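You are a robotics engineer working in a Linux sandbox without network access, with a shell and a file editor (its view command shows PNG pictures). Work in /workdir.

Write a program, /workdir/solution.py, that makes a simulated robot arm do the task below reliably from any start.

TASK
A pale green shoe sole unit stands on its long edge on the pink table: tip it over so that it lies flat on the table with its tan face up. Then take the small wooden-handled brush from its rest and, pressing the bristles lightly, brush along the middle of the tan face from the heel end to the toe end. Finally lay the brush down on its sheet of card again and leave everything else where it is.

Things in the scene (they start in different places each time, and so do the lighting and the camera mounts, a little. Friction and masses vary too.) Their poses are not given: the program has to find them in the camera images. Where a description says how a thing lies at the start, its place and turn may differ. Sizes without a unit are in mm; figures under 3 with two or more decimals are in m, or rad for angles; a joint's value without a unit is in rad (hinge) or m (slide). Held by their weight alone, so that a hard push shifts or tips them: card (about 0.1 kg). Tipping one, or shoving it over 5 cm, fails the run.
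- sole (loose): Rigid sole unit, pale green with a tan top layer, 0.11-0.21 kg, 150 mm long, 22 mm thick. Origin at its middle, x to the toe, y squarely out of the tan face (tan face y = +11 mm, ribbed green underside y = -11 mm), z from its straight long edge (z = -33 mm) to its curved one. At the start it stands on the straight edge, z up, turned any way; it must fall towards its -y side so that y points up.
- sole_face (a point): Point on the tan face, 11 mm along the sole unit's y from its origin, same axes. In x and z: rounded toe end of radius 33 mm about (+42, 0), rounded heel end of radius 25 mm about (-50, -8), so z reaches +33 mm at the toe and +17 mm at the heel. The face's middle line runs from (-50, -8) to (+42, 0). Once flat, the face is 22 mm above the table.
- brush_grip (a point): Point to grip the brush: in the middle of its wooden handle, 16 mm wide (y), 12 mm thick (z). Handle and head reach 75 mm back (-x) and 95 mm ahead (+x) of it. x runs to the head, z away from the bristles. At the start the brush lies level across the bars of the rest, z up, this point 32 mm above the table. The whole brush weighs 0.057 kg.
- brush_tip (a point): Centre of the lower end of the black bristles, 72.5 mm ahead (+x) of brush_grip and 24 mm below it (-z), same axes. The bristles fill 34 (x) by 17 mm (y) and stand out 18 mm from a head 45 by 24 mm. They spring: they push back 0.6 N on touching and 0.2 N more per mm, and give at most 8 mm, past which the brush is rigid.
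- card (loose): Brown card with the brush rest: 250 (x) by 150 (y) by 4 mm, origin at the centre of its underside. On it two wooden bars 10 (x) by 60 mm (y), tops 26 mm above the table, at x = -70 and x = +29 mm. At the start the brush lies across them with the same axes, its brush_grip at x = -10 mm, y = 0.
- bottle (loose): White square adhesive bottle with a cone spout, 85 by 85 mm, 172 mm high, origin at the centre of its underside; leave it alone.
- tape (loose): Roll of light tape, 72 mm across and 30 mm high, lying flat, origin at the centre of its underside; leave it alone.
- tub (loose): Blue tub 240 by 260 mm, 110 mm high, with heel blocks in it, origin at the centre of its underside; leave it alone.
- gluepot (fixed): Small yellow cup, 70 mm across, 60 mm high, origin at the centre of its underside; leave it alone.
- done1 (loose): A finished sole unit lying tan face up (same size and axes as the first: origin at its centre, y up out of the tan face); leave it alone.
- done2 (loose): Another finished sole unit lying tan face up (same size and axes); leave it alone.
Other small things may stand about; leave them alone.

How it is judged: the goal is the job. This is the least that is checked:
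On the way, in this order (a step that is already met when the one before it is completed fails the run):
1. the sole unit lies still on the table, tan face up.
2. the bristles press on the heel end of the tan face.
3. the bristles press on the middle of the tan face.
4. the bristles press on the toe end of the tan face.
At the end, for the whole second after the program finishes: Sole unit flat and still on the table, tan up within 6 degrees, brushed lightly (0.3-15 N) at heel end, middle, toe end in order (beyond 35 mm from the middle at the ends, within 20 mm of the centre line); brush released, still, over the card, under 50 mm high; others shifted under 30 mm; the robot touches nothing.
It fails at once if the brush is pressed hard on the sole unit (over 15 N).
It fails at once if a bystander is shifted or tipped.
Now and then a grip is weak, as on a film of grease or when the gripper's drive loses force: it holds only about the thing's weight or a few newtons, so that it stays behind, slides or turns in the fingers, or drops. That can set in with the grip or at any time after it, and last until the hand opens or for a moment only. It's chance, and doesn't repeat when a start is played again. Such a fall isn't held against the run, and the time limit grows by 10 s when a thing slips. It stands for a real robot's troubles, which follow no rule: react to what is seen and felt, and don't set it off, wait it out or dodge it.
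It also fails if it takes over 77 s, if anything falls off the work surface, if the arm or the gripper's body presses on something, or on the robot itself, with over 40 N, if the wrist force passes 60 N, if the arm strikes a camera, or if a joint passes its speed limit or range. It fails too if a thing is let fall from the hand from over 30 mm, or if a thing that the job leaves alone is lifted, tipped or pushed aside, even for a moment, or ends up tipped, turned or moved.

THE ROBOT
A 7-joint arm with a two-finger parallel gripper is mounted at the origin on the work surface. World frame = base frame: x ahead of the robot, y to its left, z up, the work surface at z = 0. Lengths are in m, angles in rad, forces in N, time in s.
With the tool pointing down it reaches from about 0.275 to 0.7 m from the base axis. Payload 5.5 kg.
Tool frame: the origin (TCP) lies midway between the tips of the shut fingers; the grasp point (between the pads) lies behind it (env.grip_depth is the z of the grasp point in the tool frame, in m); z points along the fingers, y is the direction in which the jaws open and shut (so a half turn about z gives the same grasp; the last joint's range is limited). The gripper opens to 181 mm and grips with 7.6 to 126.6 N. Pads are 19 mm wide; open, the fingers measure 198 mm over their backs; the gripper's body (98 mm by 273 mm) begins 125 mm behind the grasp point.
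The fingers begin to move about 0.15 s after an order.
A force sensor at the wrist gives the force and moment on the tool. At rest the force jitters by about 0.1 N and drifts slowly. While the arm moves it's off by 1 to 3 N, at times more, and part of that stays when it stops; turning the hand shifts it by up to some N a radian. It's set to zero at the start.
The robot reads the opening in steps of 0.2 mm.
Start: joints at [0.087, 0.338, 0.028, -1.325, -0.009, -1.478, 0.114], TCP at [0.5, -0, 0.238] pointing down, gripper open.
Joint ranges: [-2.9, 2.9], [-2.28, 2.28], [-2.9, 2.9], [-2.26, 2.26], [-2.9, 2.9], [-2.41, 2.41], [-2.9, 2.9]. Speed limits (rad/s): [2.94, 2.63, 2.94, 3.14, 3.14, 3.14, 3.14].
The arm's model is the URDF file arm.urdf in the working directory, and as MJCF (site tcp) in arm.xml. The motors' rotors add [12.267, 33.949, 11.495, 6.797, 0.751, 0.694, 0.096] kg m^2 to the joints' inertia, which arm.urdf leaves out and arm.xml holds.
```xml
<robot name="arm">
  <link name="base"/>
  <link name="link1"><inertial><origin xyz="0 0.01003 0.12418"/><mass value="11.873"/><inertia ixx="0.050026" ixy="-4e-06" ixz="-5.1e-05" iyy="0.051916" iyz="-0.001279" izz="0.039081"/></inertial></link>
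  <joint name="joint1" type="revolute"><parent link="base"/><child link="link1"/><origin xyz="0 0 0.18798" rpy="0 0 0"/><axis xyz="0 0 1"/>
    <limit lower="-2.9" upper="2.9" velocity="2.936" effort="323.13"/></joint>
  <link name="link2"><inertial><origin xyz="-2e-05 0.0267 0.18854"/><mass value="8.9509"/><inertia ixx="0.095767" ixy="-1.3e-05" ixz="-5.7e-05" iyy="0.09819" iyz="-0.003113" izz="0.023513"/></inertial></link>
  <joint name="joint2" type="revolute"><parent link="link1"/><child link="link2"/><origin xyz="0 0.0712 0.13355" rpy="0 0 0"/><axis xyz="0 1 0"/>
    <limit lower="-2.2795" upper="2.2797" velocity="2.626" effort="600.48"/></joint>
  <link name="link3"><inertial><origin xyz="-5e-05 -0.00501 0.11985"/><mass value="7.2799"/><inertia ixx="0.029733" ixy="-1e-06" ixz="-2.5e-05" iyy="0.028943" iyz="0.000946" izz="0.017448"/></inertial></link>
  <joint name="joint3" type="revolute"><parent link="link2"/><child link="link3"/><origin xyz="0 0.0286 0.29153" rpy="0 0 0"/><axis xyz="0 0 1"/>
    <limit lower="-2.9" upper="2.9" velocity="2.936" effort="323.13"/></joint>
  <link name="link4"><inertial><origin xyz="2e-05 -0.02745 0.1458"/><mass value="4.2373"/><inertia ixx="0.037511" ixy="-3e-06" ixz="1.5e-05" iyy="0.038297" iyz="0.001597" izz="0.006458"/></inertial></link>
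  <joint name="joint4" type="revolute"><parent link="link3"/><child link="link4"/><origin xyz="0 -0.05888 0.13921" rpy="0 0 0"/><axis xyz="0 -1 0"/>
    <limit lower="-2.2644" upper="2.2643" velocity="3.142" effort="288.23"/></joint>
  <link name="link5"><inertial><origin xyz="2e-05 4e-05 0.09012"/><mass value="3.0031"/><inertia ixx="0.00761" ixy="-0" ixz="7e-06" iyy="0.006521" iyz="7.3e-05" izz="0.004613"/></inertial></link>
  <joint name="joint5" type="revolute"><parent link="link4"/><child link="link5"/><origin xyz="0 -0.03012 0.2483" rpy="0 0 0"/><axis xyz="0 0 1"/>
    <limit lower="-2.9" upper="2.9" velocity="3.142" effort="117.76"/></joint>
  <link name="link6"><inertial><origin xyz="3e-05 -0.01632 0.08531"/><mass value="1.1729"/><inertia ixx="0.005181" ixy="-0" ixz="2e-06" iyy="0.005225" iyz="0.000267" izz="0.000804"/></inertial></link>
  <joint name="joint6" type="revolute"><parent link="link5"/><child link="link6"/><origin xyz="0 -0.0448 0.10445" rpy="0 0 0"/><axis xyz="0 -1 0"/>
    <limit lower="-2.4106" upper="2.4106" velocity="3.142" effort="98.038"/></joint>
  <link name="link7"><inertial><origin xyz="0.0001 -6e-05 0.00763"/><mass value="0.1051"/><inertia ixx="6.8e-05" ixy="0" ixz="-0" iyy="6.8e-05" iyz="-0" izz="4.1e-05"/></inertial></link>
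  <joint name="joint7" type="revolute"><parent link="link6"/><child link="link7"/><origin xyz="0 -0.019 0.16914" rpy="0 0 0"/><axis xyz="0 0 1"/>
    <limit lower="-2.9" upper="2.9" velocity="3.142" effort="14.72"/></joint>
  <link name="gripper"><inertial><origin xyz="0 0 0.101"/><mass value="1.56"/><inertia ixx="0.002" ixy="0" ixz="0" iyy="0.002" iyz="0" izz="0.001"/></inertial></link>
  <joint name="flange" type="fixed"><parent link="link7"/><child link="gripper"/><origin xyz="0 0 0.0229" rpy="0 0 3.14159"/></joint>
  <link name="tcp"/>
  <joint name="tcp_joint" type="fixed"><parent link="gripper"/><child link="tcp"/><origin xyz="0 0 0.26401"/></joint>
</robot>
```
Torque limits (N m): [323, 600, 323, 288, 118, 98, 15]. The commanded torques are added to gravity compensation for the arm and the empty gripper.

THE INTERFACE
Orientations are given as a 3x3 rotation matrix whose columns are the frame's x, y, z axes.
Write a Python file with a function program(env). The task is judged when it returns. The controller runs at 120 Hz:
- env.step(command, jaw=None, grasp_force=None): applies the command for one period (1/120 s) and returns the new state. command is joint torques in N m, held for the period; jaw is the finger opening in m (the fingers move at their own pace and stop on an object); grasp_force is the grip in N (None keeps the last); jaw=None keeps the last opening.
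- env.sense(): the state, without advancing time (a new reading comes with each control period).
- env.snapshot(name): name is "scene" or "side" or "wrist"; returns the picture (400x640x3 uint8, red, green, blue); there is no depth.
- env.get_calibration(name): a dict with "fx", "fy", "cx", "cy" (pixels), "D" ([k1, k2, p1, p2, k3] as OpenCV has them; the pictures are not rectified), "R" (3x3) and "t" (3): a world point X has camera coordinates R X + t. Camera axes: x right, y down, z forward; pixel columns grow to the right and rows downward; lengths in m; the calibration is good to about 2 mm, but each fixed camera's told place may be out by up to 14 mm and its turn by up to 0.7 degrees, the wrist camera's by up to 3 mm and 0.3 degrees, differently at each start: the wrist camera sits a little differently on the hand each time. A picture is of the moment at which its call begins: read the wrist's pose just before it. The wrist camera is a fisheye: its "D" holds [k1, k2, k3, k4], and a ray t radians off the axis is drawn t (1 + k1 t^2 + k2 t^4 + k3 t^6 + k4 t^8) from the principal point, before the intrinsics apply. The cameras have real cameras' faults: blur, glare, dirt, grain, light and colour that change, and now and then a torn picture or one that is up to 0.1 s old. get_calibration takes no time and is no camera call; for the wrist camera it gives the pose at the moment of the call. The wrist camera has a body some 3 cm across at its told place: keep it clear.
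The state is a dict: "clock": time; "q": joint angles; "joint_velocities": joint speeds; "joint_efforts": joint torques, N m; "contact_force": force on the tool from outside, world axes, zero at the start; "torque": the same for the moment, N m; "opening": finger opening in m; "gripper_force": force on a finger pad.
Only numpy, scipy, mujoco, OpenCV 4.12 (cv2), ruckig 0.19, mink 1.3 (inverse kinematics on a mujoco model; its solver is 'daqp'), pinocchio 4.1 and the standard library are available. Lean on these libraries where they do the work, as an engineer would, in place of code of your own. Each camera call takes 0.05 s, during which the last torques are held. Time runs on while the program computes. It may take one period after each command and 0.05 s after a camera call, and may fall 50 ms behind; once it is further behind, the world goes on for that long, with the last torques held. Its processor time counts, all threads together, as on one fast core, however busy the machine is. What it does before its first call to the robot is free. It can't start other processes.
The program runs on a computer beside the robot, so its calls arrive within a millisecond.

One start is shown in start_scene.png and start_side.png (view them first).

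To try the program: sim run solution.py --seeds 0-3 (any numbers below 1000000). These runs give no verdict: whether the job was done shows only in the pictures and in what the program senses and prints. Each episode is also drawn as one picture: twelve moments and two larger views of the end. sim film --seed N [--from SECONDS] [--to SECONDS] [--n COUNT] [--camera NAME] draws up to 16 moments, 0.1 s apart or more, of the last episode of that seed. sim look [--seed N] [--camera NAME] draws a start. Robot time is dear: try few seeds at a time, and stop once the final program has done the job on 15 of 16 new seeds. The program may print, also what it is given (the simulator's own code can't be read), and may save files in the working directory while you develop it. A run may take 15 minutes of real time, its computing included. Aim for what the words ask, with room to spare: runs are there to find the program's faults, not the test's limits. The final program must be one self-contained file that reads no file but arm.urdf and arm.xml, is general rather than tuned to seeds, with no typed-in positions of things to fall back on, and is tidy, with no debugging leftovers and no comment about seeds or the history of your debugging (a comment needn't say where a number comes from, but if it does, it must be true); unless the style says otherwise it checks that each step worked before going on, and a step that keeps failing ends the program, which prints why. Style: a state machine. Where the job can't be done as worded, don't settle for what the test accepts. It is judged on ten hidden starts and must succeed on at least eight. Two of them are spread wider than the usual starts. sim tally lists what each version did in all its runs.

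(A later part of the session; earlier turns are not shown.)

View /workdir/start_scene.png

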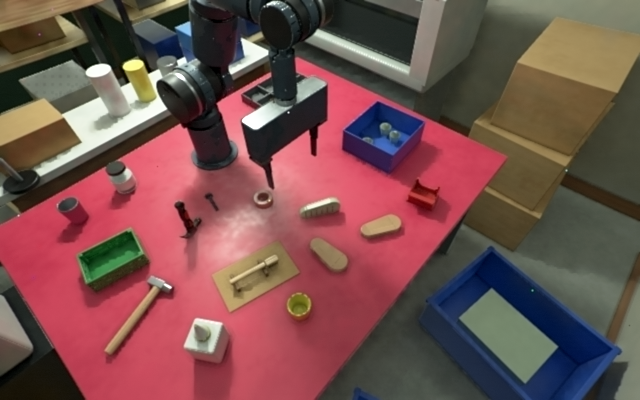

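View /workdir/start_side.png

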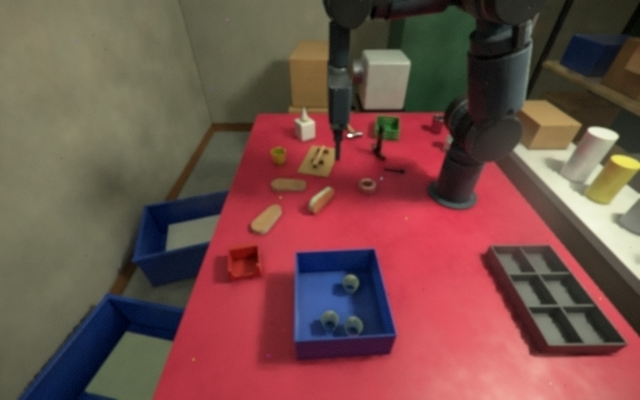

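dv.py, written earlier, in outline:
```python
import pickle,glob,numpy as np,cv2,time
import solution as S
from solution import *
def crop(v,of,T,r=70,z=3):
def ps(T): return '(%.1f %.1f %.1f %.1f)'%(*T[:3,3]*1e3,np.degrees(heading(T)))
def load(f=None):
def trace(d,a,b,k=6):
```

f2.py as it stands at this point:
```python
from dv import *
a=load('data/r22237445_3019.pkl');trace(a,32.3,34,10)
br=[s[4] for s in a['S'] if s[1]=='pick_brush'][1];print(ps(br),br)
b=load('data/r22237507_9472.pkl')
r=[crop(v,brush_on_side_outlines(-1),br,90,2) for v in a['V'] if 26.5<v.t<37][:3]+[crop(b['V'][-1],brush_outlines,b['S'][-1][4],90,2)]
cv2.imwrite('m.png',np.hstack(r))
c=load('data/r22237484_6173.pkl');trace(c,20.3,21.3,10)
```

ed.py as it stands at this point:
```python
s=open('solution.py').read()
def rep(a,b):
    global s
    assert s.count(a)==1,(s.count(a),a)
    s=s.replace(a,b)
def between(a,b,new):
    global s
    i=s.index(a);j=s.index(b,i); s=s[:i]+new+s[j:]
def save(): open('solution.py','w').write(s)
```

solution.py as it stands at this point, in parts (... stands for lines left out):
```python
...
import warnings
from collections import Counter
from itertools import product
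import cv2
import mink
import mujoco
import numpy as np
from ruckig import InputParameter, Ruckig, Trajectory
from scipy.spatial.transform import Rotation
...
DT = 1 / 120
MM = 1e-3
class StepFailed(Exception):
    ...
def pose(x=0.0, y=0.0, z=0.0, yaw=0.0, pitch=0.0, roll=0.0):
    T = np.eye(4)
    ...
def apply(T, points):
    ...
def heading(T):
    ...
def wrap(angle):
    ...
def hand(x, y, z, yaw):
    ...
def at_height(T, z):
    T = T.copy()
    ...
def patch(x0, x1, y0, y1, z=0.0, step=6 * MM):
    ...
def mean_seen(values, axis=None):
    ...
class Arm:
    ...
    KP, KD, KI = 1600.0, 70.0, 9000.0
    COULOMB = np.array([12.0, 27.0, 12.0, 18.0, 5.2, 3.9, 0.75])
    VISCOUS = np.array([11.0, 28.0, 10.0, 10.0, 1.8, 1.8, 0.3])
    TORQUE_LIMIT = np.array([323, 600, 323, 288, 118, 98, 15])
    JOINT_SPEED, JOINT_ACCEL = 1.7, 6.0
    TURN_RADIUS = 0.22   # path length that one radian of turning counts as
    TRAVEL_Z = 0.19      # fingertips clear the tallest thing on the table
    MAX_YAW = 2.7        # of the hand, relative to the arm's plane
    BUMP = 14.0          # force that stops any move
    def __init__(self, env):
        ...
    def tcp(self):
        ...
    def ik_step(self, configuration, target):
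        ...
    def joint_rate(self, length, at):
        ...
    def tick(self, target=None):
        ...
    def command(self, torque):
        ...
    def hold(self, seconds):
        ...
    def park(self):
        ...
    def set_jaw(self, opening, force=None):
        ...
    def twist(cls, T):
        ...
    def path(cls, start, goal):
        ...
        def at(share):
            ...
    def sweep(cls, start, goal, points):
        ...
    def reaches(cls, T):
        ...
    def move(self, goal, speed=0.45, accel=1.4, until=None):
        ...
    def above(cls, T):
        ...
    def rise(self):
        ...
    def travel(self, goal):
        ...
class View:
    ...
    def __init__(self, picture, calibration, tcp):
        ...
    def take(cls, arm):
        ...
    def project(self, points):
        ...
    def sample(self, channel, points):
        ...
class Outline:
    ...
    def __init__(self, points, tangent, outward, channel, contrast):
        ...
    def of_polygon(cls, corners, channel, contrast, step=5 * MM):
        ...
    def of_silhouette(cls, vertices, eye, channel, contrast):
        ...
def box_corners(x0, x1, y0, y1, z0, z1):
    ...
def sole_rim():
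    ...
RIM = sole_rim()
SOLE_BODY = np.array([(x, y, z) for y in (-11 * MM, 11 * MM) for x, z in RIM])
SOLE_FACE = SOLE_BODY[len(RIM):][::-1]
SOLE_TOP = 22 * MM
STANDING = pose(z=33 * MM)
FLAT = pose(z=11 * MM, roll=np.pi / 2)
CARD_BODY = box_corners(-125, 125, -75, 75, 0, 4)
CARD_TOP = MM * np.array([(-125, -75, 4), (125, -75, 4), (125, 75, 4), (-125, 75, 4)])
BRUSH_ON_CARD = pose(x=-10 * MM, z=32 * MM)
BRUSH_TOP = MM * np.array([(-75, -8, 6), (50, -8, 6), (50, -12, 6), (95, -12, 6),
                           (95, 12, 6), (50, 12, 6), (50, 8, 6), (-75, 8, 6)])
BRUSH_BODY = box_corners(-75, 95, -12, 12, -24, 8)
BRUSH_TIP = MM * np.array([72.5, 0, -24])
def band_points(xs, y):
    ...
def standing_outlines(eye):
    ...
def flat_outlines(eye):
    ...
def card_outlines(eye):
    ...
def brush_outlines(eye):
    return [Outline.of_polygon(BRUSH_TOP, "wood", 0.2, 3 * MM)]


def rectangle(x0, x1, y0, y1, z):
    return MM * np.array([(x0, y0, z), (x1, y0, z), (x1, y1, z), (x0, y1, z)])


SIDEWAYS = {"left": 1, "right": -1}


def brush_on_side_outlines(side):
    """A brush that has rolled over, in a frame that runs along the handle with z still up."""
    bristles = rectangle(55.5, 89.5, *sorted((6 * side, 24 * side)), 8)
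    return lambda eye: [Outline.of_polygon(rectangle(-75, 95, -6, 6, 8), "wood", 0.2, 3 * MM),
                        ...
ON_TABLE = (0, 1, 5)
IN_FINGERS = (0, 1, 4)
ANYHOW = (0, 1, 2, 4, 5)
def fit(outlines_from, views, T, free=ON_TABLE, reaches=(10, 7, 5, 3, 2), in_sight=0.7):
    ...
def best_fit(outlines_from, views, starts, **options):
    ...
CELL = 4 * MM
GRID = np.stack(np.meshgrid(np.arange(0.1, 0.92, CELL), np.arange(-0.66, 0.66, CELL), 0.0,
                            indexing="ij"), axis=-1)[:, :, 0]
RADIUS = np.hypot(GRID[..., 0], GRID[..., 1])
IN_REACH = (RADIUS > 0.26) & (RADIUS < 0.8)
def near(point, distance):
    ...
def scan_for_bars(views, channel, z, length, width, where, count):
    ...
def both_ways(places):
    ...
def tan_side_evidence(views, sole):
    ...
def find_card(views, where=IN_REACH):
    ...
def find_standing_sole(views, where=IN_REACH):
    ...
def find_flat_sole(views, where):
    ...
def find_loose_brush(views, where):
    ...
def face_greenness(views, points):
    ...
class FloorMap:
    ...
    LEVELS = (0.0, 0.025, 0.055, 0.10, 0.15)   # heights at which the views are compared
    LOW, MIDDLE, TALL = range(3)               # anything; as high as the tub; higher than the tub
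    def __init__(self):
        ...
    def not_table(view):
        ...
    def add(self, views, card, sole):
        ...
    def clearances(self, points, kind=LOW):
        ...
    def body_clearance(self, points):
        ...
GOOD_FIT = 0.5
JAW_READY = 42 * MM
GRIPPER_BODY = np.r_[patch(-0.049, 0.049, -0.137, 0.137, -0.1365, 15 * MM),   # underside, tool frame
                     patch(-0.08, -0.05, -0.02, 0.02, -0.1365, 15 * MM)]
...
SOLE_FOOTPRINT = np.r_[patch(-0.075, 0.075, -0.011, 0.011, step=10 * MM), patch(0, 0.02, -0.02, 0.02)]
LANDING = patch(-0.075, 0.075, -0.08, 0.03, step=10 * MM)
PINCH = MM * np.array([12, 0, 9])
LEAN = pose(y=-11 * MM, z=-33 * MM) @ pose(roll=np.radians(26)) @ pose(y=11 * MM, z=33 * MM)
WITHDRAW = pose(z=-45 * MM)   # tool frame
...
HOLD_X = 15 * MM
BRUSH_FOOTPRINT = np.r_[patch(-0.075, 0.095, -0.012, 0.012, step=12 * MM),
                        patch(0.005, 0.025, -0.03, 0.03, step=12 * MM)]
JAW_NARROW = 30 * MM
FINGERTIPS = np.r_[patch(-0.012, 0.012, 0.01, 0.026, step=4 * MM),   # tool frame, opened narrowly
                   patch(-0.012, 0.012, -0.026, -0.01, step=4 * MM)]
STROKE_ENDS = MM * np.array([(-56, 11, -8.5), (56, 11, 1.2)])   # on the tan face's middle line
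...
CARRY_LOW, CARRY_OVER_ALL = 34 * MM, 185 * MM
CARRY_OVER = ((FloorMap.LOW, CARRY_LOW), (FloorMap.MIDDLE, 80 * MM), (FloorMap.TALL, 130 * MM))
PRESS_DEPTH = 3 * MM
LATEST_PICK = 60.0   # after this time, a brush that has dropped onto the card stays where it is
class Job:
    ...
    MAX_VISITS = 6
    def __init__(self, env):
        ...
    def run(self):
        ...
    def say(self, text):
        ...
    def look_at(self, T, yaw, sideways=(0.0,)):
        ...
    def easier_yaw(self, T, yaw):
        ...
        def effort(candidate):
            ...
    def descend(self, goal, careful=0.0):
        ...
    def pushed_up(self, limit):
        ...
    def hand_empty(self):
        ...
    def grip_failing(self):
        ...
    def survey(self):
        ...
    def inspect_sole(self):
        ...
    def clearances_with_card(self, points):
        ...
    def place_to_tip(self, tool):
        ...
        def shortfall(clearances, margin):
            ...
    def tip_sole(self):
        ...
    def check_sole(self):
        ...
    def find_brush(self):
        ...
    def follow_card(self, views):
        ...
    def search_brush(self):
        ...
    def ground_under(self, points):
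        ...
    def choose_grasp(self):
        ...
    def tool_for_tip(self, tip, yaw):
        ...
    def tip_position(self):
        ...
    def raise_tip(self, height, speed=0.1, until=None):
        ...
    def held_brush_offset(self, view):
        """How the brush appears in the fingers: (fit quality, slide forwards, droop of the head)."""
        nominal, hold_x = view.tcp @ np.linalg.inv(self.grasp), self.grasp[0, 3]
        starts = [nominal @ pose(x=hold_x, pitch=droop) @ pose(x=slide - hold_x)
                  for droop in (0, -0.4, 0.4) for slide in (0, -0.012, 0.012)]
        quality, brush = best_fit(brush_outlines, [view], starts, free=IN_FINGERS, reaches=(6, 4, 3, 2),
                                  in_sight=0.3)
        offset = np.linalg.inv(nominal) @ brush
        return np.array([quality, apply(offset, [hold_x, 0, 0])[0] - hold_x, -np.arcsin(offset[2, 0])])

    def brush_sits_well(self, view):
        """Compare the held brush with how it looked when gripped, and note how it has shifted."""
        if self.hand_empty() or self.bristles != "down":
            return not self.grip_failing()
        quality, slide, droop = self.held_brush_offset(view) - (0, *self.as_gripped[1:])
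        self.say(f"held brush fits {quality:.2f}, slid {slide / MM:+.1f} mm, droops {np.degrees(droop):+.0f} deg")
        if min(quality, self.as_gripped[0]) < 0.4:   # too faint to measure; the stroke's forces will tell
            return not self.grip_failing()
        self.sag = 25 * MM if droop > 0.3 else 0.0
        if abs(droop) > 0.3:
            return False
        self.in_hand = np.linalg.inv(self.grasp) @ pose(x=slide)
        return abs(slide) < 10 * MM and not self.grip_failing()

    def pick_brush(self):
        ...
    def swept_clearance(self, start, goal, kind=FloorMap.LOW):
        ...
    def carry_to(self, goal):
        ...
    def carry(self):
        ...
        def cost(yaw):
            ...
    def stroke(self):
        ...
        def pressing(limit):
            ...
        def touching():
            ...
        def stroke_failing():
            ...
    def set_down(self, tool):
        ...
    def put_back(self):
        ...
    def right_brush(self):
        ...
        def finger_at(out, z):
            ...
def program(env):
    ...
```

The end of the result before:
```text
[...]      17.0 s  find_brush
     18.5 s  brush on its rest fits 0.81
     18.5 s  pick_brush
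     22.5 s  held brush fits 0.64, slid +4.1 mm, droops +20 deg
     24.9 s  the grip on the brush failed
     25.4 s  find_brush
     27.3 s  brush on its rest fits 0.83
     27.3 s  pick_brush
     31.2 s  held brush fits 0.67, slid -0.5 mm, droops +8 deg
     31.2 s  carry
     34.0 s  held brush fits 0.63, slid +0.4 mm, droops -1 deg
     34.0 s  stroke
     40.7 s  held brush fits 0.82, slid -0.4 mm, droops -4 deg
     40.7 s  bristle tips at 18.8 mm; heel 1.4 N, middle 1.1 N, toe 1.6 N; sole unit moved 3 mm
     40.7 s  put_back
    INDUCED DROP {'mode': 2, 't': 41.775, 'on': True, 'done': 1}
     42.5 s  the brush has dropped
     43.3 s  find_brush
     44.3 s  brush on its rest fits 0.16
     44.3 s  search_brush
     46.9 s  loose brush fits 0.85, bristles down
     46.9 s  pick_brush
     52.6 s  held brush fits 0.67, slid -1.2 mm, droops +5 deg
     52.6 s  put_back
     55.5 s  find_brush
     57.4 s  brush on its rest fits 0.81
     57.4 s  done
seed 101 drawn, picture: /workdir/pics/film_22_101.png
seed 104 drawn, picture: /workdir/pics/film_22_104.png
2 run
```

```bash
cd /workdir; cat > f2.py <<'E'
from dv import *
g=np.linalg.inv(pose(x=HOLD_X,z=-.0115,roll=np.pi))
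groups=[]
for f in sorted(glob.glob('data/r*'))[3:]:
    d=load(f);G=[]
    for v in d['V']:
        if v.n=='pick_brush' and abs(v.tcp[2,3]-.0205)<.0006: G=[v];groups.append((f,G))
        elif v.n in('pick_brush','carry','stroke') and G and v.tcp[2,3]>.044: G.append(v)
        else: G=[]
def est(v,of):
    n=v.tcp@g
    starts=[n@pose(x=HOLD_X,pitch=a)@pose(x=s-HOLD_X) for a in(0,-.4,.4) for s in(0,-.012,.012)]
    q,b=best_fit(of,[v],starts,free=IN_FINGERS,reaches=(6,4,3,2),in_sight=.3);o=np.linalg.inv(n)@b
    return np.array([q,(apply(o,[HOLD_X,0,0])[0]-HOLD_X)*1e3,np.degrees(-np.arcsin(o[2,0]))])
def head(eye):
    o=Outline.of_polygon(rectangle(50,95,-12,12,6),'wood',.12,1.5*MM)
    return [o]
def ends(eye):
    o=Outline.of_polygon(rectangle(50,95,-12,12,6),'wood',.12,1*MM)
    k=(abs(o.outward[:,0])>.5)&(abs(o.points[:,1])<.009)|(np.arange(len(o.points))%5==0)
    return [Outline(o.points[k],o.tangent[k],o.outward[k],'wood',.12)]
R={}
for f,G in groups:
    for nm,of in(('old',brush_outlines),('head',head),('ends',ends)):
        e=np.array([est(v,of) for v in G]);R.setdefault(nm,[]).extend(np.c_[np.minimum(e[1:,0],e[0,0]),e[1:,1:]-e[0,1:]])
A=np.hstack([np.array(R[k]) for k in R]);np.set_printoptions(precision=1);print(A)
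d=load('data/r22267445_9472.pkl');cv2.imwrite('m.png',np.hstack([crop(v,head,v.tcp@g,130,3)[:450,200:580] for v in d['V'] if v.n=='pick_brush'][:4]))
E
python3 f2.py
```

View /workdir/m.png

```text
[[ 0.8 -0.8 -0.3  0.9 -0.4 -0.6  0.9 -0.2  1.6]
 [ 0.9  0.7 -6.5  0.9  0.6 -5.5  0.9  0.9 -5.6]
 [ 0.8  1.6  5.8  0.9 -0.1 -3.3  0.9  0.8  3.8]
 [ 0.9  0.1  6.2  0.9 -0.4  1.3  1.  -0.4  0.6]
 [ 0.9 -0.5  1.2  0.9  1.2  5.7  1.   1.3  5.8]
 [ 0.9 -0.8  2.1  0.9 -0.2  2.2  1.  -0.3  1.6]
 [ 0.9 -0.8 -0.1  1.  -0.4  1.4  1.  -0.4  0.5]
 [ 0.9  0.1 -5.   1.   0.2 -3.5  1.   0.5 -0.5]
 [ 0.9 -1.9 -5.3  0.9  0.3  0.8  0.9  0.2  1.8]
 [ 0.8  0.   1.7  0.8  9.9 22.8  0.9 -0.   0.4]
 [ 0.8  0.5  4.5  0.9 -0.   1.9  0.9 -0.2 -0.3]
 [ 0.8  0.3  5.8  0.9 -0.4  3.8  0.9 -0.6  0.5]
 [ 0.9  0.1  1.8  1.   0.2  3.   1.  -0.1  0.1]
 [ 0.8 -0.1 -3.3  0.9  0.   0.1  0.9  0.  -0.4]
 [ 0.8  0.1  3.1  1.  -0.7 -5.3  1.  -0.7 -3.7]
 [ 0.9  0.2  1.7  1.   0.1  1.4  1.   0.3  3.4]
 [ 0.8  0.7  4.5  0.9  0.1 -0.   0.9  0.1 -0.3]
 [ 0.9  0.9  4.8  1.   0.3  0.5  1.   0.2  0.2]
 [ 0.8  0.1  1.2  0.9 -0.   0.8  1.  -0.   0.2]
 [ 0.9  1.5  8.5  0.9  0.2  1.8  1.   0.  -0.1]
 [ 0.9  0.3  2.3  0.9 -0.   0.   1.  -0.  -0.3]
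 [ 0.9  0.6  4.1  1.   0.2  2.2  1.   0.1  1.3]
 [ 0.7  1.9  5.1  0.9  1.2  2.6  0.9  0.8 -2. ]
 [ 0.9  1.4 -1.4  0.9  1.1 -1.6  0.9  1.  -2.3]
 [ 0.9  0.1  0.6  0.9 -0.6 -7.2  1.  -0.   0.1]
 [ 0.9 -0.2 -2.4  1.   0.  -1.1  1.   0.  -0.9]
 [ 0.8 -0.   1.7  0.9 -0.3 -0.5  0.9 -0.2  0.6]
 [ 0.9  0.9  8.2  1.   0.1  1.9  1.   0.   1.1]
 [ 0.9  1.   0.1  1.   0.3 -2.4  1.   0.7  0.1]
 [ 0.9  1.   0.2  1.   0.3 -3.1  1.   0.3 -3.6]
 [ 0.7  0.3 10.5  0.9 -0.5  5.3  0.9 -0.7  4.1]
 [ 0.3  0.8  7.3  0.6 -0.5  3.   0.7 -0.5  3.7]
 [ 0.4  0.8  6.8  0.6 -0.3  1.8  0.7 -0.3  2.3]
 [ 0.6  3.   5.5  0.8  0.3 -4.7  0.9  0.4 -4.9]
 [ 0.5 -6.8 13.   0.8 -9.2  6.   0.8 -8.3  7.4]
 [ 0.8 -1.   2.6  0.9 -1.1  0.3  0.9 -0.6  4.6]
 [ 0.3  0.8  7.7  0.6 -0.4  2.5  0.7 -0.5  2.3]
 [ 0.6  2.8  5.7  0.8  0.4 -4.   0.9  0.3 -5. ]
 [ 0.6 -6.9 16.8  0.9 -8.7 11.7  0.9 -7.5 14.1]
 [ 1.  -0.2 -0.2  1.  -0.2 -1.   1.  -0.1 -0. ]
 [ 0.9 -0.1 -3.   0.9  0.   0.4  0.9  0.1  0.1]
 [ 0.7 -5.3  5.9  0.8 -4.3  8.4  0.9 -4.3  8.9]
 [ 0.6 -1.   5.4  0.8 -0.5  7.1  0.8 -0.7  9. ]
 [ 0.6  0.1 -2.6  0.7  0.5  1.7  0.8  0.7  3.7]
 [ 0.8  0.2 -6.1  0.8  0.4 -1.6  0.9  0.8  2.5]
 [ 0.6 -0.9  6.3  0.8 -1.   4.4  0.8 -0.6  7.1]
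 [ 0.7 -0.5  8.5  0.8 -1.   3.8  0.9 -1.2  2.2]
 [ 0.6  0.4 -1.2  0.7  0.3  0.5  0.8  0.2 -0.7]
 [ 0.8 -0.3 -4.2  0.8 -0.1 -1.   0.8 -0.3  1.2]
 [ 0.8  0.4  9.3  0.9 -0.4  4.2  0.9 -1.   1.1]
 [ 0.7 -1.9  1.5  0.8 -0.4  7.6  0.9 -0.7  6. ]
 [ 0.7  0.6 -3.8  0.8  0.8 -1.   0.9  0.8 -2.8]
 [ 0.5  4.6 12.4  0.7  0.9  1.9  0.8  0.4  1.2]]
```

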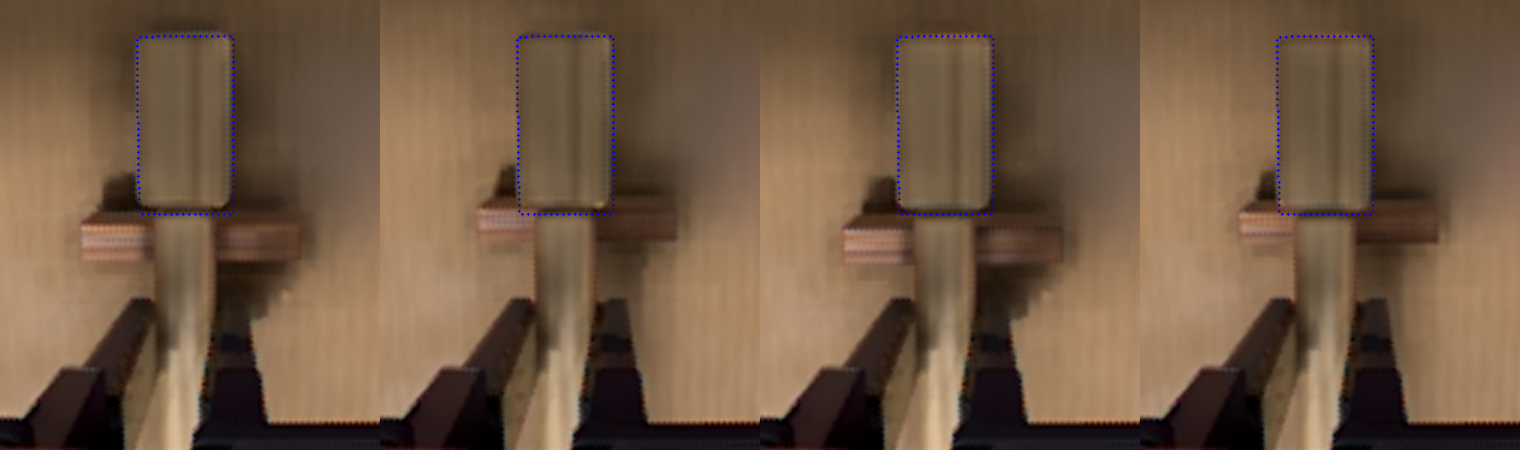

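```bash
cd /workdir; python3 - <<'E'
from ed import *
rep('''SIDEWAYS = {''','''def brush_head_outlines(eye):
    """Mostly the two ends of the head: they show best how a held brush has slid or turned."""
    edge = Outline.of_polygon(rectangle(50, 95, -12, 12, 6), "wood", 0.12, MM)
    ends = (abs(edge.outward[:, 0]) > 0.5) & (abs(edge.points[:, 1]) < 9 * MM)
    kept = ends | (np.arange(len(ends)) % 5 == 0)
    return [Outline(edge.points[kept], edge.tangent[kept], edge.outward[kept], edge.channel, edge.contrast)]


SIDEWAYS = {''')
between("        quality, brush = best_fit(brush_outlines, [view]","        offset = np.linalg.inv(nominal)",'''        fits = [fit(brush_head_outlines, [view], T, IN_FINGERS, (6, 4, 3, 2)) for T in starts]
        best = max(quality for quality, _ in fits)
        quality, brush = next(result for result in fits if result[0] > best - 0.06)   # unmoved, if as good
''')
rep("min(quality, self.as_gripped[0]) < 0.4","min(quality, self.as_gripped[0]) < 0.45")
save()
E
cat solution.py
```

```text
"""Tip a sole unit onto its back, brush its tan face from heel to toe, put the brush back.

Layers: Arm (torque control), View / Shape / fit (poses from wrist pictures),
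FloorMap (free table space) and Job (the state machine). Units: m, rad, N, s.
Poses are 4x4 matrices in the world frame.
"""
import warnings
from collections import Counter
from itertools import product

import cv2
import mink
import mujoco
import numpy as np
from ruckig import InputParameter, Ruckig, Trajectory
from scipy.spatial.transform import Rotation

cv2.setNumThreads(1)

DT = 1 / 120
MM = 1e-3


class StepFailed(Exception):
    """A step cannot be completed; the text says why."""


# ---------------------------------------------------------------- geometry

def pose(x=0.0, y=0.0, z=0.0, yaw=0.0, pitch=0.0, roll=0.0):
    T = np.eye(4)
    T[:3, :3] = Rotation.from_euler("ZYX", [yaw, pitch, roll]).as_matrix()
    T[:3, 3] = x, y, z
    return T


def apply(T, points):
    return np.asarray(points) @ T[:3, :3].T + T[:3, 3]


def heading(T):
    return np.arctan2(T[1, 0], T[0, 0])


def wrap(angle):
    return (angle + np.pi) % (2 * np.pi) - np.pi


def hand(x, y, z, yaw):
    """Tool pose pointing down; the camera is on the side that yaw points to."""
    return pose(x, y, z, yaw, roll=np.pi)


def at_height(T, z):
    T = T.copy()
    T[2, 3] = z
    return T


def patch(x0, x1, y0, y1, z=0.0, step=6 * MM):
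    """Points that cover a rectangle."""
    xs, ys = (np.linspace(a, b, int((b - a) / step) + 2) for a, b in ((x0, x1), (y0, y1)))
    return np.array([(x, y, z) for x in xs for y in ys])


def mean_seen(values, axis=None):
    """Mean of the values that are not NaN (NaN stands for 'not seen')."""
    with warnings.catch_warnings():
        warnings.simplefilter("ignore", RuntimeWarning)
        return np.nanmean(values, axis=axis)


# ---------------------------------------------------------------- arm

class Arm:
    """Computed-torque control along straight tool paths."""

    KP, KD, KI = 1600.0, 70.0, 9000.0
    COULOMB = np.array([12.0, 27.0, 12.0, 18.0, 5.2, 3.9, 0.75])
    VISCOUS = np.array([11.0, 28.0, 10.0, 10.0, 1.8, 1.8, 0.3])
    TORQUE_LIMIT = np.array([323, 600, 323, 288, 118, 98, 15])
    JOINT_SPEED, JOINT_ACCEL = 1.7, 6.0
    TURN_RADIUS = 0.22   # path length that one radian of turning counts as
    TRAVEL_Z = 0.19      # fingertips clear the tallest thing on the table
    MAX_YAW = 2.7        # of the hand, relative to the arm's plane
    BUMP = 14.0          # force that stops any move

    def __init__(self, env):
        self.env = env
        self.model = mujoco.MjModel.from_xml_path("arm.xml")
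        self.data = mujoco.MjData(self.model)
        self.reach_task = mink.FrameTask("tcp", "site", 1.0, 0.3, lm_damping=1e-3)
        self.elbow_task = mink.PostureTask(self.model, cost=0.01 * np.eye(7)[2])
        self.limits = [mink.ConfigurationLimit(self.model, min_distance_from_limits=0.04)]
        self.reference, self.trial = mink.Configuration(self.model), mink.Configuration(self.model)
        self.state = env.sense()
        self.reference.update(self.state["q"])
        self.elbow_task.set_target(self.state["q"])
        self.velocity = np.zeros(7)
        self.integral = np.zeros(7)
        self.force, self.moment = np.zeros(3), np.zeros(3)   # smoothed wrist readings
        self.target = self.tcp()
        self.jaw, self.grip_force = self.state["opening"], 20.0

    def tcp(self):
        """Measured tool pose."""
        self.data.qpos[:] = self.state["q"]
        mujoco.mj_kinematics(self.model, self.data)
        T = np.eye(4)
        T[:3, :3], T[:3, 3] = self.data.site_xmat[0].reshape(3, 3), self.data.site_xpos[0]
        return T

    def ik_step(self, configuration, target):
        """Joint speeds that take a configuration to a tool pose in one period."""
        self.reach_task.set_target(mink.SE3.from_matrix(target))
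        return mink.solve_ik(configuration, [self.reach_task, self.elbow_task], DT, "daqp",
                             damping=1e-6, limits=self.limits)

    def joint_rate(self, length, at):
        """The most that any joint turns per metre along a path."""
        self.trial.update(self.reference.q)
        count, rate = int(length / 0.025) + 1, 1.0
        for share in np.arange(1, count + 1) / count:
            velocity = self.ik_step(self.trial, at(share))
            self.trial.integrate_inplace(velocity, DT)
            rate = max(rate, abs(velocity).max() * DT / max(length / count, 5 * MM))
        return rate

    def tick(self, target=None):
        """One control period towards the given tool pose, or holding still."""
        velocity = np.zeros(7)
        if target is not None:
            self.target = target
            velocity = self.ik_step(self.reference, target)
            velocity /= max(1.0, abs(velocity).max() / (1.2 * self.JOINT_SPEED))
        state = self.env.sense()
        error = self.reference.q - state["q"]
        self.integral = np.clip(self.integral + error * DT, -1e-3, 1e-3)
        wanted = (np.clip((velocity - self.velocity) / DT, -12, 12) + self.KP * error
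                  + self.KD * (self.velocity - state["joint_velocities"]) + self.KI * self.integral)
        data = self.data
        data.qpos[:], data.qvel[:], data.qacc[:] = state["q"], 0, 0
        mujoco.mj_inverse(self.model, data)
        gravity = data.qfrc_inverse.copy()
        data.qvel[:], data.qacc[:] = state["joint_velocities"], wanted
        mujoco.mj_inverse(self.model, data)
        torque = (data.qfrc_inverse - gravity
                  + self.COULOMB * np.tanh(velocity / 0.004) + self.VISCOUS * velocity)
        self.velocity = velocity
        self.reference.integrate_inplace(velocity, DT)
        self.command(np.clip(torque, -self.TORQUE_LIMIT, self.TORQUE_LIMIT))

    def command(self, torque):
        self.state = self.env.step(torque, jaw=self.jaw, grasp_force=self.grip_force)
        self.force += 0.2 * (self.state["contact_force"] - self.force)
        self.moment += 0.2 * (self.state["torque"] - self.moment)

    def hold(self, seconds):
        """Keep still; returns the mean wrist force and moment over the second half of the time."""
        readings = []
        for _ in range(round(seconds / DT)):
            self.tick()
            readings.append((self.state["contact_force"], self.state["torque"]))
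        return np.mean(readings[len(readings) // 2:], axis=0)

    def park(self):
        """Settle and leave the joints to their friction, so that computing can take its time."""
        self.hold(0.2)
        self.integral[:] = 0
        self.command(np.zeros(7))

    def set_jaw(self, opening, force=None):
        """Move the fingers and wait until they stop; returns the opening."""
        self.jaw, self.grip_force = opening, force or self.grip_force
        self.hold(0.2)
        for _ in range(20):
            before = self.state["opening"]
            self.hold(0.08)
            if abs(self.state["opening"] - before) < 0.5 * MM:
                break
        return self.state["opening"]

    @classmethod
    def twist(cls, T):
        """Yaw of a tool pose relative to the arm's plane: what the last joint has to supply."""
        return wrap(heading(T) - np.arctan2(T[1, 3], T[0, 3]))

    @classmethod
    def path(cls, start, goal):
        """Straight path as (length, share -> pose); turns the way the last joint allows."""
        bearing = np.arctan2(goal[1, 3], goal[0, 3]) - np.arctan2(start[1, 3], start[0, 3])
        turn = cls.twist(goal) - cls.twist(start) + bearing
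        tilt = Rotation.from_matrix(start[:3, :3].T @ pose(yaw=-turn)[:3, :3] @ goal[:3, :3]).as_rotvec()
        shift = goal[:3, 3] - start[:3, 3]

        def at(share):
            T = np.eye(4)
            T[:3, :3] = (cv2.Rodrigues(np.array([0, 0, share * turn]))[0] @ start[:3, :3]
                         @ cv2.Rodrigues(share * tilt)[0])
            T[:3, 3] = start[:3, 3] + share * shift
            return T

        angle = abs(turn) + np.linalg.norm(tilt)
        return max(np.linalg.norm(shift), cls.TURN_RADIUS * angle, 1e-5), at

    @classmethod
    def sweep(cls, start, goal, points):
        """World positions that points of the tool frame pass through on a path."""
        at = cls.path(start, goal)[1]
        return np.concatenate([apply(at(share), points) for share in np.linspace(0, 1, 20)])

    @classmethod
    def reaches(cls, T):
        """Whether a tool pose keeps the elbow and the last joint well within their range."""
        wrist = apply(T, [0, 0, -0.456]) - (0, 0, 0.3215)   # seen from the shoulder
        return (np.hypot(*wrist[:2]) > 0.37 and 0.4 < np.linalg.norm(wrist) < 0.74
                and abs(cls.twist(T)) < cls.MAX_YAW - 0.4)

    def move(self, goal, speed=0.45, accel=1.4, until=None):
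        """Move in a line. Returns False if until() or a bump stopped the move early."""
        length, at = self.path(self.target, goal)
        rate = self.joint_rate(length, at)
        speed, accel = min(speed, self.JOINT_SPEED / rate), min(accel, self.JOINT_ACCEL / rate)
        plan = InputParameter(1)
        plan.target_position = [length]
        plan.max_velocity, plan.max_acceleration, plan.max_jerk = [speed], [accel], [7 * accel]
        profile = Trajectory(1)
        Ruckig(1).calculate(plan, profile)
        start_force = self.force.copy()
        for step in range(1, int(profile.duration / DT) + 2):
            (done,), (pace,), _ = profile.at_time(min(step * DT, profile.duration))
            self.tick(at(done / length))
            if np.linalg.norm(self.force - start_force) > self.BUMP or (until and until()):
                slowing = max(accel, 1.5) * DT
                for braking in np.arange(pace - slowing, 0, -slowing):
                    done = min(done + braking * DT, length)
                    self.tick(at(done / length))
                return False
        return True

    @classmethod
    def above(cls, T):
        """The pose over T at travel height, or as high as the arm reaches there."""
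        radius_squared = T[0, 3] ** 2 + T[1, 3] ** 2
        ceiling = np.sqrt(max(0.765 ** 2 - radius_squared, 0.0)) - 0.134
        return hand(T[0, 3], T[1, 3], np.clip(ceiling, 0.08, cls.TRAVEL_Z), heading(T))

    def rise(self):
        if self.target[2, 3] < self.above(self.target)[2, 3] - MM:
            self.move(self.above(self.target))

    def travel(self, goal):
        """Go over the top of everything to a raised pose."""
        self.rise()
        if not self.move(goal):
            raise StepFailed("the arm bumped into something while travelling")


# ---------------------------------------------------------------- seeing

class View:
    """A wrist picture as log-colour channels, sampled at world points (NaN where hidden).

    green  log(G/R): low on the pink table, highest on the pale green rubber.
    yellow log(G/B): low on the table, high on card, wood and tan.
    wood   log brightness + green: wood stands out from card and table alike.
    dark   -log brightness: high on the bristles.
    """

    def __init__(self, picture, calibration, tcp):
        self.picture, self.calibration, self.tcp = picture, calibration, tcp
        self.centre = -calibration["R"].T @ calibration["t"]
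        r, g, b = cv2.split(np.log(cv2.GaussianBlur(picture.astype(np.float32), (0, 0), 0.8) + 6))
        light = (r + 2 * g + b) / 4
        green = np.minimum(g - r, 0.15)
        self.channels = {"green": green, "yellow": g - b, "wood": light + green, "dark": -light}
        # Blank out the gripper's body and the fingers.
        column, row = self.project(tcp[:3, 3]).astype(int)
        gripper = np.int32([(-700, -70), (-200, 15), (-80, 15), (-45, -18), (55, -18), (115, 15),
                            (200, 15), (700, -70), (700, 400), (-700, 400)]) + (column, row)
        for channel in self.channels.values():
            cv2.fillPoly(channel, [gripper], np.nan)

    @classmethod
    def take(cls, arm):
        arm.park()
        calibration = arm.env.get_calibration("wrist")
        frames = [arm.env.snapshot("wrist") for _ in range(2)]
        return cls(np.mean(frames, axis=0, dtype=np.float32), calibration, arm.tcp())

    def project(self, points):
        c = self.calibration
        p = np.asarray(points) @ c["R"].T + c["t"]
        radius = np.hypot(p[..., 0], p[..., 1]) + 1e-9
        angle = np.minimum(np.arctan2(radius, p[..., 2]), 1.5)
        scale = angle * np.polyval([*c["D"][::-1], 1.0], angle ** 2) / radius
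        return p[..., :2] * scale[..., None] * (c["fx"], c["fy"]) + (c["cx"], c["cy"])

    def sample(self, channel, points):
        pixels = np.atleast_2d(self.project(points)).astype(np.float32)
        values = cv2.remap(self.channels[channel], pixels.reshape(-1, *pixels.shape[-2:]), None,
                           cv2.INTER_LINEAR, borderValue=np.nan)
        return values.reshape(np.shape(points)[:-1])


class Outline:
    """Edge samples of a model: points, the directions along and out of the edge at each,
    and the channel that is higher inside the edge than outside, by about `contrast` or more."""

    def __init__(self, points, tangent, outward, channel, contrast):
        self.points, self.tangent, self.outward = points, tangent, outward
        self.channel, self.contrast = channel, contrast

    @classmethod
    def of_polygon(cls, corners, channel, contrast, step=5 * MM):
        """Outline of a flat face; the corners run anticlockwise seen from outside."""
        corners = np.asarray(corners, float)
        following = np.roll(corners, -1, axis=0)
        normal = np.cross(corners, following).sum(axis=0)
        ends = np.r_[0, np.cumsum(np.linalg.norm(following - corners, axis=1))]
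        along = np.arange(step / 2, ends[-1], step)
        side = np.searchsorted(ends, along) - 1
        tangent = (following - corners)[side] / np.diff(ends)[side, None]
        return cls(corners[side] + tangent * (along - ends[side])[:, None], tangent,
                   np.cross(tangent, normal / np.linalg.norm(normal)), channel, contrast)

    @classmethod
    def of_silhouette(cls, vertices, eye, channel, contrast):
        """Outline of a convex body as seen from the point eye."""
        axis = -eye / np.linalg.norm(eye)
        across = np.cross(axis, np.eye(3)[np.argmin(abs(axis))])
        basis = np.array([across, np.cross(axis, across)]) / np.linalg.norm(across)
        rays = vertices - eye
        flat = (rays @ basis.T / (rays @ axis)[:, None]).astype(np.float32)
        rim = vertices[cv2.convexHull(flat, returnPoints=False)[:, 0]]
        outline = cls.of_polygon(rim, channel, contrast)
        outward = np.cross(outline.tangent, outline.points - eye)
        outline.outward = outward / np.linalg.norm(outward, axis=1, keepdims=True)
        return outline


def box_corners(x0, x1, y0, y1, z0, z1):
    return MM * np.array([(x, y, z) for x in (x0, x1) for y in (y0, y1) for z in (z0, z1)], float)

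< truncated lines 345-838 >
....move(lift @ upright, 0.15, 0.5, until=self.grip_failing)
                and arm.move(lift @ leaning, 0.13, 0.35, until=self.hand_empty)):
            arm.move(pose(z=MM) @ leaning, 0.02)
            arm.set_jaw(30 * MM)
            arm.move(arm.target @ WITHDRAW, 0.1, 0.6)
            self.sole = upright @ sole_in_tool @ pose(y=-42 * MM)
            arm.jaw = JAW_READY
        else:
            self.say("the grip on the sole unit failed")
            self.sole = arm.target @ sole_in_tool if held else self.sole
            arm.set_jaw(JAW_READY)
        return self.check_sole

    def check_sole(self):
        """Confirm that the sole unit lies flat with its tan face up, and measure where."""
        views = self.look_at(self.sole, heading(self.arm.target))
        where = near(self.sole[:3, 3], 0.15) & (self.floor.distance[FloorMap.LOW] > 5 * MM)
        quality, sole = find_flat_sole(views, where)
        standing_quality, standing = find_standing_sole(views, where)
        if max(quality, standing_quality) < 0.45:
            return self.check_sole
        if standing_quality > quality:
            self.sole = standing
            return self.inspect_sole
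        face = apply(sole, [(x * MM, 11 * MM, z * MM) for x in range(-50, 51, 5) for z in (-15, -5, 5)])
        tanness = self.rubber_green - face_greenness(views, face)
        self.say(f"flat sole unit fits {quality:.2f}, redder than its rubber by {tanness:.2f}")
        if tanness < 0.03:
            raise StepFailed("the sole unit lies with its green side up")
        self.sole, self.sole_disturbed = sole, False
        self.floor.add(views, self.card, sole)
        return self.find_brush

    # -- brushing

    def find_brush(self):
        """Measure the brush on its rest, if that is where it should be."""
        rest = self.card @ BRUSH_ON_CARD
        if np.linalg.norm((self.brush - rest)[:3, 3]) > 30 * MM or self.bristles != "down":
            return self.search_brush
        views = self.look_at(rest, heading(rest))
        self.follow_card(views)
        quality, brush = fit(brush_outlines, views, self.card @ BRUSH_ON_CARD, reaches=(7, 5, 3, 2))
        self.say(f"brush on its rest fits {quality:.2f}")
        if quality < 0.65:
            return self.search_brush
        self.brush = brush
        self.floor.add(views, self.card, self.sole)
        return None if self.brushed else self.pick_brush

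    def follow_card(self, views):
        quality, card = fit(card_outlines, views, self.card, reaches=(14, 10, 6, 3, 2))
        if quality > GOOD_FIT:
            self.card = card

    def search_brush(self):
        """Find a brush that has slipped or dropped."""
        views = self.look_at(self.brush, heading(self.arm.target), (-0.1, 0.1))
        self.follow_card(views)
        where = near(self.brush[:3, 3], 0.12 + 0.06 * self.repeats)
        quality, brush, bristles = find_loose_brush(views, where)
        self.say(f"loose brush fits {quality:.2f}, bristles {bristles}")
        if quality < 0.45 or (bristles == "up" and not self.brushed and self.repeats < 2):
            return self.search_brush
        self.brush, self.bristles = brush, bristles
        if bristles == "up" and not self.brushed:
            raise StepFailed("the brush lies on its back, and the hand cannot turn it over")
        on_card = (abs(apply(np.linalg.inv(self.card) @ brush, BRUSH_TOP)[:, :2]) < (0.125, 0.075)).all()
        if self.brushed and on_card and (self.laid_down or self.arm.state["clock"] > LATEST_PICK):
            return None
        return self.pick_brush

    def ground_under(self, points):
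        """Height of the highest known surface under the points."""
        x, y, _ = apply(np.linalg.inv(self.card), points).T
        on_bar = (np.minimum(abs(x + 70 * MM), abs(x - 29 * MM)) < 5 * MM) & (abs(y) < 32 * MM)
        on_sole = any(cv2.pointPolygonTest(np.float32(RIM), (float(u), float(w)), False) >= 0
                      for u, _, w in apply(np.linalg.inv(self.sole), points))
        on_card = (abs(x) < 0.125) & (abs(y) < 0.075)
        return max(26 * MM * on_bar.any(), SOLE_TOP * on_sole, 4 * MM * on_card.any())

    def choose_grasp(self):
        """The tool in the brush's frame, with the fingertips clear of whatever the brush lies on."""
        depth, options = self.arm.env.grip_depth, []
        for x, y in product(HOLD_X + MM * np.arange(-50, 21, 5), (0.0, -3 * MM, 3 * MM)):
            tips = apply(self.brush @ pose(x, y, depth, roll=np.pi), FINGERTIPS)
            shallower = max(self.ground_under(tips) + 2.5 * MM - tips[:, 2].min(), 0)
            if x > HOLD_X:   # on the rest, the fingertips will be over a bar
                shallower = max(shallower, 7.5 * MM)
            crowding = max(6 * MM - self.floor.clearances(tips).min(), 0)
            options.append((shallower + 3 * crowding + 0.1 * abs(x - HOLD_X) + abs(y), x, y, shallower))
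        _, x, y, shallower = min(options)
        return pose(x, y, depth + shallower, roll=np.pi)

    def tool_for_tip(self, tip, yaw):
        """Tool pose that puts the held brush's bristle tips at a point."""
        tool = hand(0, 0, 0, yaw)
        tool[:3, 3] = tip - apply(tool @ self.in_hand, BRUSH_TIP)
        return tool

    def tip_position(self):
        return apply(self.arm.target @ self.in_hand, BRUSH_TIP)

    def raise_tip(self, height, speed=0.1, until=None):
        tool = self.arm.target
        goal = hand(*tool[:3, 3], heading(tool))
        goal[2, 3] += height - apply(goal @ self.in_hand, BRUSH_TIP)[2]
        return self.arm.move(goal, speed, 0.5, until)

    def held_brush_offset(self, view):
        """How the brush appears in the fingers: (fit quality, slide forwards, droop of the head)."""
        nominal, hold_x = view.tcp @ np.linalg.inv(self.grasp), self.grasp[0, 3]
        starts = [nominal @ pose(x=hold_x, pitch=droop) @ pose(x=slide - hold_x)
                  for droop in (0, -0.4, 0.4) for slide in (0, -0.012, 0.012)]
        fits = [fit(brush_head_outlines, [view], T, IN_FINGERS, (6, 4, 3, 2)) for T in starts]
        best = max(quality for quality, _ in fits)
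        quality, brush = next(result for result in fits if result[0] > best - 0.06)   # unmoved, if as good
        offset = np.linalg.inv(nominal) @ brush
        return np.array([quality, apply(offset, [hold_x, 0, 0])[0] - hold_x, -np.arcsin(offset[2, 0])])

    def brush_sits_well(self, view):
        """Compare the held brush with how it looked when gripped, and note how it has shifted."""
        if self.hand_empty() or self.bristles != "down":
            return not self.grip_failing()
        quality, slide, droop = self.held_brush_offset(view) - (0, *self.as_gripped[1:])
        self.say(f"held brush fits {quality:.2f}, slid {slide / MM:+.1f} mm, droops {np.degrees(droop):+.0f} deg")
        if min(quality, self.as_gripped[0]) < 0.45:   # too faint to measure; the stroke's forces will tell
            return not self.grip_failing()
        self.sag = 25 * MM if droop > 0.3 else 0.0
        if abs(droop) > 0.3:
            return False
        self.in_hand = np.linalg.inv(self.grasp) @ pose(x=slide)
        return abs(slide) < 10 * MM and not self.grip_failing()

    def pick_brush(self):
        arm = self.arm
        self.grasp = self.choose_grasp()
        tool = self.brush @ self.grasp
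        self.grasp[1, 3] = 0.0   # the jaws centre the handle
        self.in_hand, self.sag, self.laid_down = np.linalg.inv(self.grasp), 0.0, False
        if abs(Arm.twist(tool)) > Arm.MAX_YAW or not 0.3 < np.hypot(*tool[:2, 3]) < 0.75:
            raise StepFailed("the brush lies where the hand cannot take it")
        on_rest = abs(self.brush - self.card @ BRUSH_ON_CARD)[:3, 3].max() < 5 * MM
        arm.jaw = JAW_READY if on_rest else JAW_NARROW
        reached = self.descend(tool, 0.0 if on_rest else 14 * MM)
        if reached and 10 * MM < arm.set_jaw(0.0, 25.0) < 20 * MM:
            self.as_gripped = self.held_brush_offset(View.take(arm))
            if self.raise_tip(CARRY_LOW, until=self.grip_failing) and self.brush_sits_well(View.take(arm)):
                return self.carry if self.bristles == "down" and not self.brushed else self.put_back
            self.set_down(tool)
        self.say("the grip on the brush failed")
        arm.set_jaw(JAW_NARROW)
        return self.find_brush if reached else self.search_brush

    def swept_clearance(self, start, goal, kind=FloorMap.LOW):
        """Least distance from bystanders while the held brush moves between two tool poses."""
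        brush = Arm.sweep(start, goal, apply(self.in_hand, BRUSH_FOOTPRINT))
        return min(self.floor.clearances(brush, kind).min(),
                   self.floor.body_clearance(Arm.sweep(start, goal, GRIPPER_BODY)))

    def carry_to(self, goal):
        """Carry the brush to a tool pose, as low as the way allows, so that a drop does no harm."""
        start = at_height(self.arm.target, goal[2, 3])
        height = next((height for kind, height in CARRY_OVER if self.swept_clearance(start, goal, kind) > 10 * MM),
                      CARRY_OVER_ALL)
        lift = pose(z=height - CARRY_LOW)
        return all(self.arm.move(waypoint, 0.18, 0.6, until=self.hand_empty)
                   for waypoint in (lift @ start, lift @ goal, goal))

    def carry(self):
        """Choose how to turn the brush for the stroke, and take it to the heel."""
        ends, hover = apply(self.sole, STROKE_ENDS), pose(z=CARRY_LOW - SOLE_TOP)

        def cost(yaw):
            heel, toe = (self.tool_for_tip(end, yaw) for end in ends)
            radii = [np.hypot(*T[:2, 3]) for T in (heel, toe)]
            return (abs(Arm.twist(heel) - Arm.twist(self.arm.target))
                    + 100 * (max(abs(Arm.twist(heel)), abs(Arm.twist(toe))) > Arm.MAX_YAW - 0.2)
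                    + 200 * max(0.37 - min(radii), max(radii) - 0.69, 0)
                    + 400 * max(35 * MM - self.swept_clearance(heel, toe), 0)
                    + 100 * max(25 * MM - self.swept_clearance(self.arm.target, hover @ heel), 0))

        yaw = min(heading(self.arm.target) + np.radians(range(0, 360, 15)), key=cost)
        if self.carry_to(hover @ self.tool_for_tip(ends[0], yaw)) and self.brush_sits_well(View.take(self.arm)):
            return self.stroke
        return self.put_back

    def stroke(self):
        """Feel for the face at the heel, sink the bristles in a little and draw them to the toe."""
        arm, yaw = self.arm, heading(self.arm.target)
        heel, toe = apply(self.sole, STROKE_ENDS)
        force, moment = arm.hold(0.25)

        def pressing(limit):
            return lambda: arm.force[2] - force[2] > limit or self.grip_failing()

        def touching():
            return pressing(1.0)() or np.linalg.norm((arm.moment - moment)[:2]) > 0.03

        heel_force = middle_force = toe_force = 0.0
        if not arm.move(self.tool_for_tip(heel - (0, 0, 10 * MM), yaw), 0.012, 0.06, until=touching):
            for depth in (PRESS_DEPTH, PRESS_DEPTH / 2):
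                if heel_force < 0.7 and arm.move(pose(z=-depth) @ arm.target, 0.01, 0.1, until=pressing(4.0)):
                    heel_force = arm.hold(0.3)[0, 2] - force[2]
        level = self.tip_position()[2]
        felt = []

        def stroke_failing():
            felt.append(arm.force[2] - force[2])
            return pressing(5.0)()

        if heel_force > 0.5 and arm.move(self.tool_for_tip([*toe[:2], level], yaw), 0.06, 0.15, stroke_failing):
            middle_force = np.mean(np.array_split(felt, 3)[1])
            loaded = arm.hold(0.3)[0, 2]
            self.raise_tip(level + 9 * MM, 0.02)
            toe_force = loaded - arm.hold(0.3)[0, 2]
        self.raise_tip(max(CARRY_LOW, level + 12 * MM))
        view = View.take(arm)
        self.brush_sits_well(view)
        quality, sole = fit(flat_outlines, [view], self.sole, reaches=(14, 10, 6, 3, 2), in_sight=0.3)
        moved = np.linalg.norm(apply(sole, STROKE_ENDS[1]) - toe) if quality > GOOD_FIT else 0.0
        self.say(f"bristle tips at {level / MM:.1f} mm; heel {heel_force:.1f} N, middle {middle_force:.1f} N, "
                 f"toe {toe_force:.1f} N; sole unit moved {moved / MM:.0f} mm")
        self.brushed = middle_force > 0.5 and toe_force > 0.7 and moved < 12 * MM
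        self.sole_disturbed = moved > 6 * MM or quality < GOOD_FIT
        return self.put_back

    def set_down(self, tool):
        """Lower the held brush by feel, gripping so lightly that it can turn level as it lands."""
        arm = self.arm
        if self.hand_empty():
            return
        arm.grip_force = 8.0
        landed = self.pushed_up(4.0)
        for height, speed in ((9 * MM + self.sag, 0.05), (0.6 * MM, 0.012)):
            if arm.target[2, 3] > tool[2, 3] + height and not arm.move(
                    pose(z=height) @ tool, speed, 0.3, until=lambda: landed() or self.hand_empty()):
                break

    def put_back(self):
        """Lay the brush on its rest and let go."""
        arm, side = self.arm, SIDEWAYS.get(self.bristles, 0)
        # On its side it lies higher, and off centre so that it can be rolled into the middle.
        place = self.card @ BRUSH_ON_CARD @ pose(y=-14 * MM * side, z=2 * MM * abs(side))
        tool = place @ np.linalg.inv(self.in_hand)
        if not (self.hand_empty() or self.carry_to(pose(z=CARRY_LOW - 8 * MM + self.sag) @ tool)
                or self.hand_empty()):
            return self.put_back
        self.set_down(tool)
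        self.brush, dropped = arm.target @ self.in_hand, self.hand_empty()
        self.laid_down = not dropped
        if self.sag or (dropped and np.linalg.norm((self.brush - self.sole)[:2, 3]) < 0.17):
            self.sole_disturbed = True
        if dropped:
            self.say("the brush has dropped")
            arm.rise()
            arm.jaw = JAW_READY
        else:
            arm.set_jaw(JAW_READY)
        if self.brushed:
            return self.find_brush
        if side and not dropped:
            return self.right_brush
        return self.check_sole if self.sole_disturbed else self.find_brush

    def right_brush(self):
        """Roll a brush that lies on its side on the rest upright, by pressing its bristles down."""
        arm, side = self.arm, SIDEWAYS[self.bristles]
        frame = pose(*self.brush[:2, 3], yaw=heading(self.brush))

        def finger_at(out, z):
            """Tool pose with one finger's pad this far to the bristles' side of the handle."""
            return frame @ hand(64 * MM, side * (out - JAW_READY / 2), z, 0.0)

        arm.move(at_height(arm.target, 54 * MM), 0.15)
        arm.move(finger_at(13 * MM, 53 * MM), 0.15)
        arm.move(finger_at(24 * MM, 29 * MM), 0.025, 0.3, until=self.pushed_up(3.0))
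        arm.move(finger_at(36 * MM, 56 * MM), 0.06, 0.5)
        self.brush, self.bristles = self.card @ BRUSH_ON_CARD, "down"
        return self.check_sole if self.sole_disturbed else self.find_brush


def program(env):
    Job(env).run()
```

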